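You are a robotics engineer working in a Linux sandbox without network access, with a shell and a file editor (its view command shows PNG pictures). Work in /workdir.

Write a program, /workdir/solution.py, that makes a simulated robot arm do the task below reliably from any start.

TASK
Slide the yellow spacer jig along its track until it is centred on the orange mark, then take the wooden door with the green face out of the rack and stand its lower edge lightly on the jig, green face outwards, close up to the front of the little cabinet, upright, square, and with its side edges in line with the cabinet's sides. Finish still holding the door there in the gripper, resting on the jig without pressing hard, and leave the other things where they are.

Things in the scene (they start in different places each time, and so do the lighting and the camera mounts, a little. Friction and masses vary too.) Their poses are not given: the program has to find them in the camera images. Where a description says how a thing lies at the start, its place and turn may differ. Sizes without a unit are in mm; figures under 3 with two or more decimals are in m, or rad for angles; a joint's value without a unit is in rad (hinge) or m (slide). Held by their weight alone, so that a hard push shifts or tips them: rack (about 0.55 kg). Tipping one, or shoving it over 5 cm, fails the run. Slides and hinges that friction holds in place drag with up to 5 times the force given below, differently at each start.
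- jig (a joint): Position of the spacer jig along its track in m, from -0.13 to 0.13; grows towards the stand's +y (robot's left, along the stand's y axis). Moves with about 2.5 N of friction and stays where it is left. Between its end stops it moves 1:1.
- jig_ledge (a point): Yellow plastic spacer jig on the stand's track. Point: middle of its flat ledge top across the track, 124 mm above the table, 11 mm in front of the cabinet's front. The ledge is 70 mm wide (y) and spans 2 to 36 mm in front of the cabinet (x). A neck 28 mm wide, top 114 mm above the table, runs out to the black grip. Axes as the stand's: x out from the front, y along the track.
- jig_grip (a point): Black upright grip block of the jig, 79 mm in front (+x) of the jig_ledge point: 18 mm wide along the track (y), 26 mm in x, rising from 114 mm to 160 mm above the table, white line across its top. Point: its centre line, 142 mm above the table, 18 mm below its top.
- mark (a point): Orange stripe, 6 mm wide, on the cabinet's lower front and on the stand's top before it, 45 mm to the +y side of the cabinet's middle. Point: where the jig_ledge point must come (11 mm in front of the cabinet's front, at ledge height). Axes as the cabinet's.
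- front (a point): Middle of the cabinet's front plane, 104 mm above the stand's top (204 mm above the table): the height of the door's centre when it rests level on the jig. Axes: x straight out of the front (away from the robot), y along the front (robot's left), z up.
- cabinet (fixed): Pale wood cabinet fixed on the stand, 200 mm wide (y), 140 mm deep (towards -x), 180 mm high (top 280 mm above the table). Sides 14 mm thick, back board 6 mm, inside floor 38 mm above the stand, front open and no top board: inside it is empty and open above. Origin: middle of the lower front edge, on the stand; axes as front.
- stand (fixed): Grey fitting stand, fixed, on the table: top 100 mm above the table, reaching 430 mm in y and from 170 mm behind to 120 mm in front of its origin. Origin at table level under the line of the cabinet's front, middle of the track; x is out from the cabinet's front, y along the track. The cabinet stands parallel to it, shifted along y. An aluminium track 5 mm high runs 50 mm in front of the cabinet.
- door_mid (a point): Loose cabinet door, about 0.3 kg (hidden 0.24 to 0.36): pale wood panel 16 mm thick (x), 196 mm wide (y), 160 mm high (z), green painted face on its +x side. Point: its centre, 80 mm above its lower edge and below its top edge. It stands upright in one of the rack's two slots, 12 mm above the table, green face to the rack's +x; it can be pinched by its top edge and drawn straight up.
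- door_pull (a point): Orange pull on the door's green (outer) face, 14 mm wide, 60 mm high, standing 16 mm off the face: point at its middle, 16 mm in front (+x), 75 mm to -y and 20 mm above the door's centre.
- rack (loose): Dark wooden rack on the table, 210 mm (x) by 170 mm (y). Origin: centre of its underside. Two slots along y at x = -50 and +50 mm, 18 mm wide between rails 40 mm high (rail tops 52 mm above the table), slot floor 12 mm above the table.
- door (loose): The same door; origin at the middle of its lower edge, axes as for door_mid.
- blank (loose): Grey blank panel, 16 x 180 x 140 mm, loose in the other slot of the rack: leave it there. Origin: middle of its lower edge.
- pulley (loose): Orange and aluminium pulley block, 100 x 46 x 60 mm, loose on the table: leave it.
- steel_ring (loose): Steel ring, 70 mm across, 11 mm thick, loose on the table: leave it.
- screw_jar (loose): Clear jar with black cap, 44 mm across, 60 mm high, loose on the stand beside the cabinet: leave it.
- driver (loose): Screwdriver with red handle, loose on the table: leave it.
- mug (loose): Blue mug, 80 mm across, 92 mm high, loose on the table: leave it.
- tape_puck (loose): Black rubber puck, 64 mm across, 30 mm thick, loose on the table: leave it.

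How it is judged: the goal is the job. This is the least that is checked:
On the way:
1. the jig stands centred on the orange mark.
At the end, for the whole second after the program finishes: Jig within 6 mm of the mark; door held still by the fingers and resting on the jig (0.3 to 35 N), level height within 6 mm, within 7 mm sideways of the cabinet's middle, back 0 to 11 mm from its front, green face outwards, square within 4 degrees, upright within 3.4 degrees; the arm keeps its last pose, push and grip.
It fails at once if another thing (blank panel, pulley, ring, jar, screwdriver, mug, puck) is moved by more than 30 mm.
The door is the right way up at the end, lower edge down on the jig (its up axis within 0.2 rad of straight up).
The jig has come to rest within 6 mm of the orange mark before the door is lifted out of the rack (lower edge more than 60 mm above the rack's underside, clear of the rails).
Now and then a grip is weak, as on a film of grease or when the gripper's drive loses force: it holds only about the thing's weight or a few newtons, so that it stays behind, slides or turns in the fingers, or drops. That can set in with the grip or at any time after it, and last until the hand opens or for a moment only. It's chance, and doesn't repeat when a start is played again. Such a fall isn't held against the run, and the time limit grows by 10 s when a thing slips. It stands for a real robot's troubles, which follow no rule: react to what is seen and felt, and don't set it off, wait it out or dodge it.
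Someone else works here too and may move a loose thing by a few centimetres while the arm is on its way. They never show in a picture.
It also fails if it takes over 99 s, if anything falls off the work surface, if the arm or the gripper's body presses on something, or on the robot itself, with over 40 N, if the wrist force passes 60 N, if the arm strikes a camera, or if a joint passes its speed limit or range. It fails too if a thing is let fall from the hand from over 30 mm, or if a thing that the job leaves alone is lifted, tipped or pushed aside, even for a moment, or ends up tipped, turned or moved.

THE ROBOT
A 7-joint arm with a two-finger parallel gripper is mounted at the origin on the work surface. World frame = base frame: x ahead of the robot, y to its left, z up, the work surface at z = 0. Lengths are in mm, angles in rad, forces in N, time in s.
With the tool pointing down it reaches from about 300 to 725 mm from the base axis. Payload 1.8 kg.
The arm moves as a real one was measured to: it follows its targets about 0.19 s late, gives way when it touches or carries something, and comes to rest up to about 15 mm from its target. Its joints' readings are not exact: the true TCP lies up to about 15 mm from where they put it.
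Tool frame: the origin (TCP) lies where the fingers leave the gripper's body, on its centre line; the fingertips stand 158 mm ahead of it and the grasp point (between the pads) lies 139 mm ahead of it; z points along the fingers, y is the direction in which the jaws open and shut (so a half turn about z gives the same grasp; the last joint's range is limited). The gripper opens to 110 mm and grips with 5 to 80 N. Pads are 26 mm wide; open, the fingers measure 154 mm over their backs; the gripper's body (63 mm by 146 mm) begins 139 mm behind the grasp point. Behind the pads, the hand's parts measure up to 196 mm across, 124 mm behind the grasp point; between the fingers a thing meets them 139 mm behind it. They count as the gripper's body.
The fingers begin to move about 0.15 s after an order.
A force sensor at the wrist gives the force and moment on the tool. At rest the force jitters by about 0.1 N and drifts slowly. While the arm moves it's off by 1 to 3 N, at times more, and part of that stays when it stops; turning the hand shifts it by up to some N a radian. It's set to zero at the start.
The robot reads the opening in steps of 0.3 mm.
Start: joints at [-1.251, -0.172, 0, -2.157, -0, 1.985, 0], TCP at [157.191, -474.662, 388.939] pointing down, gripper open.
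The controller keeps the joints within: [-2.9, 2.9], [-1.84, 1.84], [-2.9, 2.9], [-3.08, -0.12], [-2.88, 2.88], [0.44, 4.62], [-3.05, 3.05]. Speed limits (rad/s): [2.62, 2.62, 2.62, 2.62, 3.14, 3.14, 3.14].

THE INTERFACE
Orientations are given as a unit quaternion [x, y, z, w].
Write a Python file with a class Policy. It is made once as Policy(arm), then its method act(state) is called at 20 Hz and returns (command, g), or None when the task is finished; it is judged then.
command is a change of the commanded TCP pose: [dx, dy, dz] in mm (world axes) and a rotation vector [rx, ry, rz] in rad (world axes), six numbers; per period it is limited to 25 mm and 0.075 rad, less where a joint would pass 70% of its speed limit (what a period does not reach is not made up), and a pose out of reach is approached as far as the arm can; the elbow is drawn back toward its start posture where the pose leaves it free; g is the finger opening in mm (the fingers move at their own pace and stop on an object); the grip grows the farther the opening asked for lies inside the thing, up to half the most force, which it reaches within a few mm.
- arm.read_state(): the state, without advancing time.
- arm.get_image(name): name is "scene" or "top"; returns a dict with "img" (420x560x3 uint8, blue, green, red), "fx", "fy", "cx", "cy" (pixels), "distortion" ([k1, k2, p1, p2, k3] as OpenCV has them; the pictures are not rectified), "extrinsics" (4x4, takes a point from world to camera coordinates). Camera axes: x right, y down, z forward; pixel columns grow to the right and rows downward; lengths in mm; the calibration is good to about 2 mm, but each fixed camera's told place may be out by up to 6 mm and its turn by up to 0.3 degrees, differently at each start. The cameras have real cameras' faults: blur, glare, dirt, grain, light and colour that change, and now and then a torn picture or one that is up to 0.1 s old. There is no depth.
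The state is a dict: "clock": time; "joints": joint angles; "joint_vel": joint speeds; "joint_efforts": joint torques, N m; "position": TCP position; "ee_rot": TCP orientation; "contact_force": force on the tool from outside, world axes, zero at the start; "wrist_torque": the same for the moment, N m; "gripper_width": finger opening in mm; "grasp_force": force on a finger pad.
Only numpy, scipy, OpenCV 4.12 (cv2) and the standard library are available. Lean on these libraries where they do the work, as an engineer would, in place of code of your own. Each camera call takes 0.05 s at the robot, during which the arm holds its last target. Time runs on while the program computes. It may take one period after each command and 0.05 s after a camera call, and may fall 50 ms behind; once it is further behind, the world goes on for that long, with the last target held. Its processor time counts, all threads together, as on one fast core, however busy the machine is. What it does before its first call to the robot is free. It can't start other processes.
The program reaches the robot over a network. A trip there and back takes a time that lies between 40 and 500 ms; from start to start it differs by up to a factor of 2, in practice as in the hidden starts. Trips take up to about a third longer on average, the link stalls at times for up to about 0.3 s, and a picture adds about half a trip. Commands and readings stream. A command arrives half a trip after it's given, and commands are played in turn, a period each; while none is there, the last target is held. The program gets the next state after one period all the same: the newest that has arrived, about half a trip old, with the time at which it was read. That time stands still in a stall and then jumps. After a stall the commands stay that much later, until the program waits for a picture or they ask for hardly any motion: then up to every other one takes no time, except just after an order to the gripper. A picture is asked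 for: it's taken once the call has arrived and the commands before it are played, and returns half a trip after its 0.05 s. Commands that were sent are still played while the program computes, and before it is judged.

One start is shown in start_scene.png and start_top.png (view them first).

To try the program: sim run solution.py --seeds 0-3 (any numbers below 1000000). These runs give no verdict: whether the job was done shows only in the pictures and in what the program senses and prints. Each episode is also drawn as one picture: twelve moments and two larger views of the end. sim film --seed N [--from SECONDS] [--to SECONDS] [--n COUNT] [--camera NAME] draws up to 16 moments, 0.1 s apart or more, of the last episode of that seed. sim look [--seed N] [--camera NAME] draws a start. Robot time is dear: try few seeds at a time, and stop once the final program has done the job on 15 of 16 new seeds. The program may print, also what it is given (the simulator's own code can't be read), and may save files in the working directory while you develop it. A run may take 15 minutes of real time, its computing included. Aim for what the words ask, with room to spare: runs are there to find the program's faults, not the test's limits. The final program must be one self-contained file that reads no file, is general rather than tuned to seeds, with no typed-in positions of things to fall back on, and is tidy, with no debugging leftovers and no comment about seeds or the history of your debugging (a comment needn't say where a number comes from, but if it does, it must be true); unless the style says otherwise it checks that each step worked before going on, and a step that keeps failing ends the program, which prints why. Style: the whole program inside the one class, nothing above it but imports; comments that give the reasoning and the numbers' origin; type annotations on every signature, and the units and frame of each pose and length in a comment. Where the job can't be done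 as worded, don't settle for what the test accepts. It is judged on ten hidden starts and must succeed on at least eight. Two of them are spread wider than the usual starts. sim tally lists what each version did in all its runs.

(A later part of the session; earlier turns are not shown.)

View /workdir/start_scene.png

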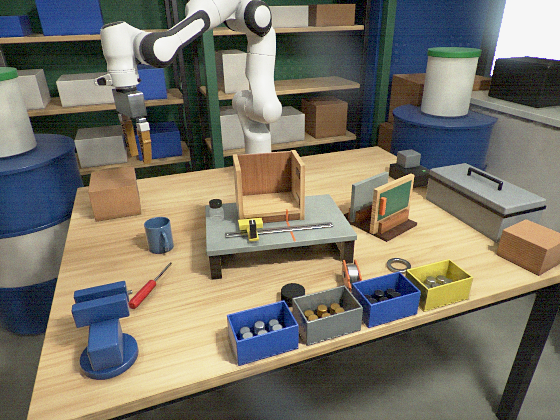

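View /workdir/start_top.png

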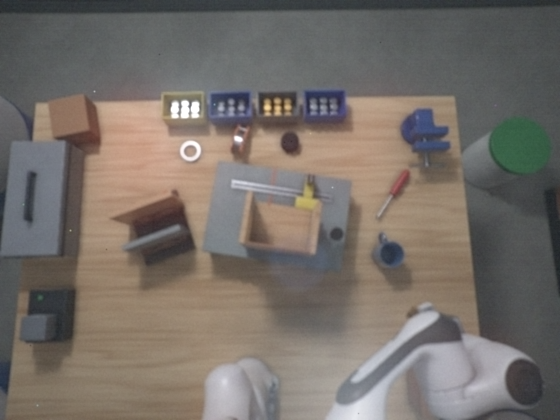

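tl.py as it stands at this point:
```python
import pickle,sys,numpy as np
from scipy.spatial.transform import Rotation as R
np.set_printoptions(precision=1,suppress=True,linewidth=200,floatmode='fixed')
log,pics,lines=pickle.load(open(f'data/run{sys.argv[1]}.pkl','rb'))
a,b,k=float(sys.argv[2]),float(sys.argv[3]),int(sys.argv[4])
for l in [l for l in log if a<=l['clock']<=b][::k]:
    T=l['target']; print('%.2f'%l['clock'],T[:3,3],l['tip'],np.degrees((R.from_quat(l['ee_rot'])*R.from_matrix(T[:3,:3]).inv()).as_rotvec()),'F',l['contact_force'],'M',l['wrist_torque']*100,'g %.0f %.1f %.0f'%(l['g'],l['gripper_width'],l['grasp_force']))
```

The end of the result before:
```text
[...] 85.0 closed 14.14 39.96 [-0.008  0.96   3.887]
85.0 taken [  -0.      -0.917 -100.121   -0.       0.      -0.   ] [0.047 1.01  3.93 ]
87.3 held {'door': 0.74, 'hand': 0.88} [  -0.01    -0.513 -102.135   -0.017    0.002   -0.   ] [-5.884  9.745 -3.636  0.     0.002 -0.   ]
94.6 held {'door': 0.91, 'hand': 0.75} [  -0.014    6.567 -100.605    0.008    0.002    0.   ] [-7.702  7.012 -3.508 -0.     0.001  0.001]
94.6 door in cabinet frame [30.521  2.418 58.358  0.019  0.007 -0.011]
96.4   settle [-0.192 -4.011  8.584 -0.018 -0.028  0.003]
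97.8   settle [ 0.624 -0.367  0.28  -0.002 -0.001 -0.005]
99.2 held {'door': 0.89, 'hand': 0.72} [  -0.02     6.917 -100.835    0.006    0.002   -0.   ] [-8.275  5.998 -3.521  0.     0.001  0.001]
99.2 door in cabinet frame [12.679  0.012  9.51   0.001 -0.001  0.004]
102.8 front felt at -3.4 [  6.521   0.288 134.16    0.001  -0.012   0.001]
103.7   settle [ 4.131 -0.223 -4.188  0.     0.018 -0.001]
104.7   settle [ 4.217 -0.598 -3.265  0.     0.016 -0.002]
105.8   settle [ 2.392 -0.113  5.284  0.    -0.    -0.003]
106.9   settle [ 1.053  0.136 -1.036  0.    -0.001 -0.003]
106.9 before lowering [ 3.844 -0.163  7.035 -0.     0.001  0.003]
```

```bash
cd /workdir; python3 tl.py 8 41.2 47 3; echo; python3 tl.py 8 64.2 67 2; echo;  python3 tl.py 8 84 92 4; sim tally
```

View /workdir/pics/film_19_8.png

```text
41.27 [356.7 402.0 115.8] [353.7 402.7 115.7] [-0.2  1.2 -0.8] F [ 2.3  2.7 -0.2] M [-1.9  2.7  1.8] g 22 63.9 0
41.40 [356.7 402.0 115.8] [353.7 402.7 115.7] [-0.2  1.2 -0.8] F [ 2.3  2.6 -0.1] M [-1.7  2.5  1.7] g 16 63.9 0
41.57 [356.7 402.0 115.8] [353.7 402.7 115.7] [-0.2  1.2 -0.8] F [ 2.1  2.8 -0.0] M [-2.2  2.2  1.2] g 0 59.3 0
41.73 [356.7 402.0 115.8] [353.7 402.7 115.7] [-0.2  1.2 -0.8] F [ 2.2  2.8 -0.1] M [-2.2  2.9  1.8] g 0 32.4 0
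41.85 [356.7 402.0 115.8] [353.7 402.7 115.7] [-0.2  1.2 -0.8] F [ 2.2  2.8 -0.0] M [-1.7  2.6  1.7] g 0 26.1 0
42.02 [356.7 402.0 115.8] [353.6 402.7 115.6] [-0.2  1.2 -0.8] F [ 2.5  2.7 -0.3] M [-3.9 -2.0  2.3] g 0 19.6 0
42.17 [356.7 402.0 115.8] [353.0 402.7 115.5] [-0.2  1.2 -0.7] F [-1.4  0.8  4.6] M [-73.6 159.2 -11.6] g 0 14.4 40
42.33 [356.7 402.0 115.8] [352.4 402.7 115.5] [-0.2  1.3 -0.7] F [0.1 1.3 3.3] M [-50.9  92.5  -8.9] g 0 14.1 40
42.47 [356.7 402.0 116.9] [352.4 402.7 115.5] [-0.2  1.3 -0.7] F [0.0 1.2 3.3] M [-47.4  97.3  -7.6] g 0 14.1 40
42.60 [356.7 402.0 121.7] [352.4 402.7 115.5] [-0.2  1.3 -0.7] F [-0.0  1.5  3.3] M [-49.0  96.7  -8.1] g 0 14.1 40
42.75 [356.7 402.0 128.6] [352.4 402.7 115.5] [-0.2  1.2 -0.7] F [0.1 1.4 3.3] M [-48.9  99.2  -8.7] g 0 14.1 40
42.92 [356.7 402.0 135.8] [352.4 402.7 115.5] [-0.2  1.2 -0.7] F [-0.2  1.3  3.4] M [-49.6 100.2  -9.4] g 0 14.1 40
43.07 [356.7 402.0 141.5] [352.5 402.7 115.6] [-0.2  1.2 -0.7] F [0.2 1.6 1.6] M [-41.5  90.5  -9.6] g 0 14.1 40
43.23 [356.7 402.0 143.8] [352.5 402.8 115.7] [-0.2  1.2 -0.7] F [ 0.2  1.6 -1.4] M [-37.6  79.8  -8.5] g 0 14.1 40
43.38 [356.7 402.0 143.8] [352.3 402.9 116.0] [-0.2  1.2 -0.6] F [ 1.0  2.2 -3.9] M [-16.4  55.5  -7.3] g 0 14.1 40
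43.49 [356.7 402.0 143.8] [352.2 402.8 118.0] [-0.1  1.2 -0.6] F [ 1.1  2.3 -4.0] M [-12.1  39.5  -4.5] g 0 14.4 33
43.67 [356.7 402.0 143.8] [352.3 402.8 125.6] [ 0.0  1.0 -0.6] F [ 0.9  2.5 -2.9] M [-9.4 48.9 -5.1] g 0 14.4 31
43.81 [356.7 402.0 143.8] [352.3 402.9 130.0] [ 0.1  0.9 -0.6] F [ 1.0  3.0 -2.7] M [-7.8 47.8 -4.9] g 0 14.4 31
43.96 [356.7 402.0 143.8] [352.2 402.9 131.4] [ 0.2  0.9 -0.6] F [ 1.2  2.6 -2.9] M [-5.3 45.6 -4.7] g 0 14.4 31
44.12 [356.7 402.0 143.6] [352.3 402.8 131.3] [ 0.2  0.9 -0.6] F [ 1.4  2.7 -2.8] M [-4.9 46.0 -4.3] g 0 14.4 31
44.85 [356.7 402.0 139.9] [352.3 402.8 131.3] [ 0.2  0.9 -0.6] F [ 1.2  2.6 -3.0] M [-5.4 45.3 -3.6] g 0 14.4 31
44.99 [356.7 402.0 133.5] [352.3 402.8 131.3] [ 0.2  0.9 -0.6] F [ 1.3  2.7 -2.9] M [-5.5 45.8 -4.5] g 0 14.4 31
45.16 [356.7 402.0 126.2] [352.3 402.8 131.4] [ 0.2  0.9 -0.6] F [ 1.2  2.6 -2.8] M [-5.4 45.2 -4.1] g 0 14.4 31
45.31 [356.7 402.0 119.8] [352.3 402.8 131.3] [ 0.2  0.9 -0.6] F [ 1.2  2.7 -2.9] M [-5.5 46.1 -4.8] g 0 14.4 31
45.43 [356.7 402.0 116.1] [352.3 402.8 131.3] [ 0.2  0.9 -0.6] F [ 1.3  2.7 -2.8] M [-5.1 47.9 -4.6] g 0 14.4 31
45.59 [355.8 402.1 118.8] [352.1 402.0 130.0] [ 0.0  0.8 -0.5] F [ 2.4  2.6 -1.4] M [-14.0  10.5  -1.2] g 0 14.4 31
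45.76 [353.0 402.4 127.6] [352.1 401.7 129.5] [-0.1  0.2 -0.2] F [1.2 2.5 3.4] M [-9.7 44.9 -2.2] g 0 14.4 31
45.92 [352.1 402.5 130.5] [352.1 401.7 127.6] [-0.1  0.1 -0.0] F [1.7 2.6 3.5] M [-11.9  42.5  -3.2] g 64 14.4 31
46.06 [352.1 402.5 130.5] [352.0 401.7 124.3] [-0.1  0.1 -0.0] F [1.3 2.5 3.1] M [-10.0  35.2  -1.2] g 64 14.4 31
46.22 [352.1 402.5 130.5] [352.0 401.6 123.1] [-0.1  0.1 -0.0] F [1.8 2.8 1.8] M [-2.4 24.2 -2.0] g 64 14.4 31
46.36 [352.1 402.5 130.5] [352.0 401.7 123.2] [-0.1  0.1 -0.0] F [1.5 2.6 0.3] M [-10.1  34.0  -2.6] g 64 14.4 31
46.48 [352.1 402.5 139.9] [352.0 401.7 123.2] [-0.1  0.1 -0.0] F [ 2.4  2.8 -0.2] M [-4.0  2.2  2.3] g 64 17.7 0
46.66 [352.1 402.5 164.2] [352.9 401.8 123.8] [-0.1  0.1 -0.1] F [2.5 3.0 0.2] M [-3.3  2.7  1.7] g 64 60.9 0
46.78 [352.1 402.5 197.9] [353.3 401.9 124.0] [-0.0  0.0 -0.1] F [2.4 2.9 0.2] M [-3.3  3.2  2.1] g 64 63.9 0
46.95 [352.1 402.5 235.3] [353.4 402.0 124.1] [-0.0  0.0 -0.1] F [ 2.3  2.9 -0.2] M [-5.1  5.0  2.0] g 64 63.9 0

64.21 [356.4 401.4 115.9] [353.3 401.8 116.2] [-0.1  1.3 -0.1] F [2.3 2.8 0.1] M [-2.3  1.6  1.6] g 30 63.9 0
64.32 [356.4 401.4 115.9] [353.4 401.7 116.2] [-0.1  1.3 -0.1] F [ 2.1  2.6 -0.1] M [-2.8  2.2  2.3] g 26 63.9 0
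64.38 [356.4 401.4 115.9] [353.4 401.7 116.2] [-0.1  1.3 -0.1] F [2.2 2.7 0.0] M [-2.2  1.9  2.2] g 22 63.9 0
64.50 [356.4 401.4 115.9] [353.4 401.7 116.2] [-0.1  1.3 -0.1] F [2.2 2.4 0.2] M [-2.5  2.2  1.4] g 18 63.9 0
64.56 [356.4 401.4 115.9] [353.4 401.7 116.2] [-0.1  1.3 -0.1] F [ 2.2  2.5 -0.0] M [-2.9  2.8  1.3] g 14 63.9 0
64.69 [356.4 401.4 115.9] [353.4 401.7 116.2] [-0.1  1.3 -0.1] F [2.3 2.5 0.0] M [-2.4  2.3  1.5] g 0 45.2 0
64.79 [356.4 401.4 115.9] [353.4 401.7 116.2] [-0.1  1.3 -0.1] F [ 2.2  2.7 -0.0] M [-2.2  2.4  1.8] g 0 32.6 0
64.91 [356.4 401.4 115.9] [353.4 401.7 116.2] [-0.1  1.3 -0.1] F [ 2.2  2.6 -0.1] M [-2.2  2.3  2.4] g 0 27.2 0
64.98 [356.4 401.4 115.9] [353.4 401.7 116.2] [-0.1  1.3 -0.1] F [2.1 2.4 0.2] M [-6.2  4.4  1.9] g 0 23.9 0
65.10 [356.4 401.4 115.9] [353.3 401.7 116.1] [-0.1  1.3 -0.1] F [2.2 2.8 0.2] M [-1.3 -3.9  2.1] g 0 19.3 0
65.21 [356.4 401.4 115.9] [353.2 401.8 116.0] [-0.1  1.3 -0.1] F [0.4 0.9 3.5] M [-56.6  77.6  -4.0] g 0 15.2 17
65.28 [356.4 401.4 115.9] [353.1 401.8 116.0] [-0.1  1.3 -0.1] F [0.0 0.4 4.1] M [-84.7  96.5  -5.2] g 0 14.1 40
65.42 [356.4 401.4 115.9] [352.9 401.8 115.9] [-0.1  1.3 -0.0] F [1.1 2.0 1.2] M [-24.5  46.8  -5.1] g 0 15.2 14
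65.51 [356.4 401.4 115.9] [352.8 401.8 115.8] [-0.1  1.3 -0.0] F [1.3 2.3 1.2] M [-21.2  41.1  -4.5] g 0 15.5 12
65.58 [353.8 401.8 115.8] [352.8 401.8 115.8] [-0.0  0.3 -0.0] F [1.3 2.1 1.3] M [-20.3  44.0  -4.1] g 0 15.5 12
65.70 [352.8 402.0 115.8] [352.8 401.8 115.8] [-0.0 -0.0  0.0] F [1.3 2.1 1.1] M [-19.9  44.6  -5.1] g 64 15.5 12
65.82 [352.8 402.0 115.8] [352.8 401.8 115.8] [-0.0 -0.0  0.0] F [1.1 2.1 1.1] M [-20.3  44.9  -5.2] g 64 15.5 12
65.88 [352.8 402.0 115.8] [352.8 401.8 115.8] [-0.0 -0.0  0.0] F [1.3 2.3 1.3] M [-20.4  45.7  -5.3] g 64 15.5 12
66.00 [352.8 402.0 115.8] [352.8 401.8 115.8] [-0.0 -0.0  0.0] F [1.4 2.1 1.2] M [-20.6  46.0  -4.7] g 64 15.5 12
66.11 [352.8 402.0 115.8] [352.8 401.7 115.8] [-0.0 -0.0  0.0] F [1.0 2.3 1.2] M [-15.0  52.7  -4.3] g 64 15.5 12
66.21 [352.8 402.0 117.0] [352.8 401.7 115.8] [-0.0 -0.0  0.0] F [1.0 2.4 1.3] M [-12.5  53.2  -4.5] g 64 15.5 12
66.26 [352.8 402.0 125.9] [352.8 401.7 115.8] [-0.0 -0.0  0.0] F [1.3 2.4 0.4] M [-8.8 39.8 -2.2] g 64 16.0 3
66.39 [352.8 402.0 142.0] [353.3 401.3 115.8] [-0.0 -0.0 -0.1] F [2.3 2.7 0.1] M [-3.7  2.7  2.2] g 64 54.4 0
66.51 [352.8 402.0 163.5] [353.7 400.9 115.8] [-0.0 -0.0 -0.1] F [2.4 2.6 0.1] M [-3.9  2.9  1.9] g 64 63.1 0
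66.59 [352.8 402.0 188.5] [353.9 400.8 115.8] [-0.0 -0.0 -0.1] F [ 2.4  2.5 -0.1] M [-3.3  2.4  1.7] g 64 63.9 0
66.69 [352.8 402.0 215.4] [353.9 400.8 115.8] [-0.0 -0.0 -0.1] F [ 2.5  2.8 -0.0] M [-1.8  2.0  1.9] g 64 63.9 0
66.78 [352.8 402.0 242.3] [353.8 400.8 115.8] [-0.0 -0.0 -0.1] F [2.4 2.7 0.1] M [-1.9  2.1  2.3] g 64 63.9 0
66.88 [352.8 402.0 267.3] [354.2 401.4 116.7] [ 0.0 -0.0 -0.1] F [ 2.4  2.6 -1.2] M [-2.5  2.9  2.5] g 64 63.9 0

84.00 [357.4 401.1 115.9] [354.4 401.5 116.0] [-0.1  1.3 -0.2] F [2.2 2.9 0.2] M [-2.4  2.6  1.8] g 18 63.9 0
84.19 [357.4 401.1 115.9] [354.4 401.5 116.0] [-0.1  1.3 -0.2] F [ 2.1  2.7 -0.2] M [-2.3  2.8  1.8] g 0 41.9 0
84.39 [357.4 401.1 115.9] [354.4 401.5 116.0] [-0.1  1.3 -0.2] F [ 2.1  2.7 -0.0] M [-3.9  9.3  1.5] g 0 27.2 0
84.58 [357.4 401.1 115.9] [354.4 401.6 115.9] [-0.1  1.3 -0.2] F [2.2 3.1 0.3] M [-3.2  5.6  1.3] g 0 19.3 0
84.79 [357.4 401.1 115.9] [353.3 401.6 115.8] [-0.1  1.3 -0.1] F [-0.0  0.9  3.7] M [-77.7 105.9  -6.5] g 0 14.1 40
85.00 [357.4 401.1 115.9] [353.3 401.6 115.8] [-0.1  1.3 -0.1] F [-0.1  1.0  3.8] M [-65.8 108.4  -6.2] g 0 14.1 40
85.18 [357.4 401.1 119.8] [353.3 401.6 115.8] [-0.1  1.3 -0.1] F [-0.1  1.0  3.9] M [-67.1 112.5  -7.3] g 0 14.1 40
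85.39 [357.4 401.1 128.6] [353.3 401.6 115.8] [-0.1  1.3 -0.1] F [-0.1  1.0  4.0] M [-66.7 112.7  -7.0] g 0 14.1 40
85.56 [357.4 401.1 138.0] [353.3 401.6 115.8] [-0.1  1.3 -0.1] F [-0.3  1.1  4.0] M [-67.1 115.1  -8.4] g 0 14.1 40
85.79 [357.4 401.1 143.6] [353.3 401.7 115.9] [-0.1  1.3 -0.1] F [-0.1  1.4  0.7] M [-55.4 100.1  -7.0] g 0 14.1 40
86.00 [357.4 401.1 143.9] [353.0 401.7 116.2] [-0.1  1.3 -0.0] F [ 0.8  2.2 -3.6] M [-17.7  59.2  -7.8] g 0 14.1 40
86.17 [357.4 401.1 143.9] [352.8 401.6 119.4] [-0.1  1.2 -0.0] F [ 0.7  2.8 -4.0] M [-11.8  43.9  -4.8] g 0 14.1 40
86.38 [357.4 401.1 143.9] [352.9 401.2 127.3] [ 0.0  1.1 -0.0] F [ 1.4  1.9 -3.9] M [-13.1  49.3  -6.2] g 0 14.1 40
86.55 [357.4 401.1 143.9] [352.9 401.1 130.2] [ 0.1  1.0 -0.0] F [ 1.3  2.3 -3.3] M [-12.8  46.4  -5.0] g 0 14.1 40
87.38 [357.4 401.1 145.3] [352.8 401.1 130.3] [ 0.1  1.0 -0.0] F [ 1.4  2.7 -3.7] M [-10.3  44.7  -4.9] g 0 14.1 40
87.55 [357.4 401.1 154.1] [352.8 401.1 130.3] [ 0.1  1.0 -0.0] F [ 1.4  2.4 -3.8] M [-9.6 44.5 -4.9] g 0 14.1 40
87.78 [357.4 401.1 164.7] [352.8 401.1 130.3] [ 0.1  1.0 -0.0] F [ 1.3  2.6 -3.7] M [-9.7 45.1 -4.1] g 0 14.1 40
87.97 [357.4 401.1 169.9] [352.9 401.0 130.8] [ 0.1  1.0 -0.0] F [ 1.4  2.4 -4.0] M [-10.4  38.0  -3.8] g 0 14.1 40
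88.17 [357.4 401.1 182.8] [353.1 401.0 136.4] [ 0.0  1.1 -0.1] F [ 2.0  1.8 -4.0] M [-12.7  42.2  -3.6] g 0 14.1 40
88.38 [357.4 401.1 213.5] [353.3 401.3 148.6] [ 0.0  1.0 -0.0] F [ 1.5  2.1 -3.6] M [-13.4  47.8  -5.1] g 0 14.1 40
88.57 [357.4 401.1 250.2] [353.3 401.3 155.9] [ 0.1  1.0 -0.0] F [ 1.6  2.1 -3.5] M [-11.5  36.9  -2.7] g 0 14.1 40
88.77 [357.4 401.1 281.0] [355.1 402.3 165.6] [ 0.2  0.9 -0.1] F [ 2.5  2.0 -4.3] M [-5.5  0.3  1.7] g 0 14.1 40
88.98 [357.4 401.1 293.9] [356.3 403.2 195.3] [ 0.1  0.9 -0.1] F [ 2.2  3.0 -4.6] M [-4.2  0.5  2.2] g 0 14.1 40
89.18 [363.1 394.8 293.9] [356.6 403.6 234.7] [0.3 0.6 0.2] F [ 2.5  3.0 -3.4] M [-4.7  2.3  2.2] g 0 14.1 40
89.31 [378.4 377.5 294.1] [356.5 403.4 257.6] [0.4 0.4 1.2] F [ 1.9  2.0 -1.7] M [-7.1  4.2  2.1] g 0 14.1 40
89.59 [401.3 351.7 294.3] [356.8 403.1 284.6] [0.4 0.1 2.5] F [ 2.2  2.6 -2.5] M [-0.6  5.5  1.8] g 0 14.1 40
89.77 [429.3 320.2 294.5] [358.6 400.1 284.9] [0.2 0.1 3.9] F [ 2.1  2.9 -3.9] M [-1.4  9.1  2.3] g 0 14.1 40
89.99 [460.2 285.5 294.8] [369.1 389.5 284.7] [0.1 0.1 4.5] F [ 1.4  3.8 -3.2] M [ 5.5 14.5  1.9] g 0 14.1 40
90.17 [491.7 250.1 295.0] [387.8 370.5 284.6] [0.0 0.0 5.3] F [ 1.6  3.1 -2.7] M [0.7 7.9 1.7] g 0 14.1 40
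90.34 [521.4 216.6 295.3] [411.9 343.5 284.5] [-0.0 -0.0  5.6] F [ 0.9  2.2 -3.4] M [-3.7  2.1  1.5] g 0 14.1 40
90.58 [547.1 187.7 295.5] [444.7 300.8 284.6] [ 0.1 -0.1  5.0] F [ 1.7  2.0 -2.8] M [-10.8   4.6   2.2] g 0 14.1 40
90.78 [566.5 165.8 295.7] [476.0 261.8 286.0] [ 0.1 -0.4  4.2] F [ 2.5  3.1 -2.0] M [-13.0   3.2   1.1] g 0 14.1 40
90.98 [577.3 153.7 295.8] [506.4 225.0 286.3] [-0.2 -0.6  3.1] F [ 2.4  2.0 -4.1] M [-13.5   2.4   1.8] g 0 14.1 40
91.17 [578.6 148.9 295.8] [533.0 192.6 286.1] [-0.7 -0.7  1.6] F [ 2.5  2.1 -3.5] M [-16.2   0.3   1.5] g 0 14.1 40
91.38 [577.6 126.8 295.8] [555.9 166.1 285.9] [-0.9 -0.6  0.3] F [ 3.3  2.3 -3.2] M [-15.9  -1.0   0.4] g 0 14.1 40
91.58 [575.7  89.5 295.8] [570.2 151.1 285.7] [-0.9 -0.4 -0.6] F [ 3.6  2.3 -3.1] M [-15.9  -3.1   0.5] g 0 14.1 40
91.78 [573.5  44.1 295.8] [577.0 144.6 285.4] [-0.9 -0.3 -0.9] F [ 2.9  2.4 -3.5] M [-5.4 -2.4  1.4] g 0 14.1 40
91.99 [571.2  -2.2 295.8] [578.7 133.4 285.0] [-1.0 -0.1 -0.8] F [ 1.8  3.6 -3.8] M [13.0  5.0  1.4] g 0 14.1 40
version 1, grab.py: 2 runs, on seeds 0-1; peak wrist force 0 N, highest fall 0 mm, largest shift of a thing to be left alone 0 mm
version 2, grab.py: 10 runs, on seeds 2-11; peak wrist force 0 N, highest fall 0 mm, largest shift of a thing to be left alone 0 mm
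version 3, e1.py: 2 runs, on seeds 1,7; peak wrist force 8 N, highest fall 0 mm, largest shift of a thing to be left alone 0 mm
version 4, dev.py: 1 runs, on seeds 1; peak wrist force 7 N, highest fall 0 mm, largest shift of a thing to be left alone 1 mm
version 5, dev.py: 4 runs, on seeds 2,4-5,8; peak wrist force 10 N, highest fall 0 mm, largest shift of a thing to be left alone 0 mm
The program as it stands hasn't run.
```

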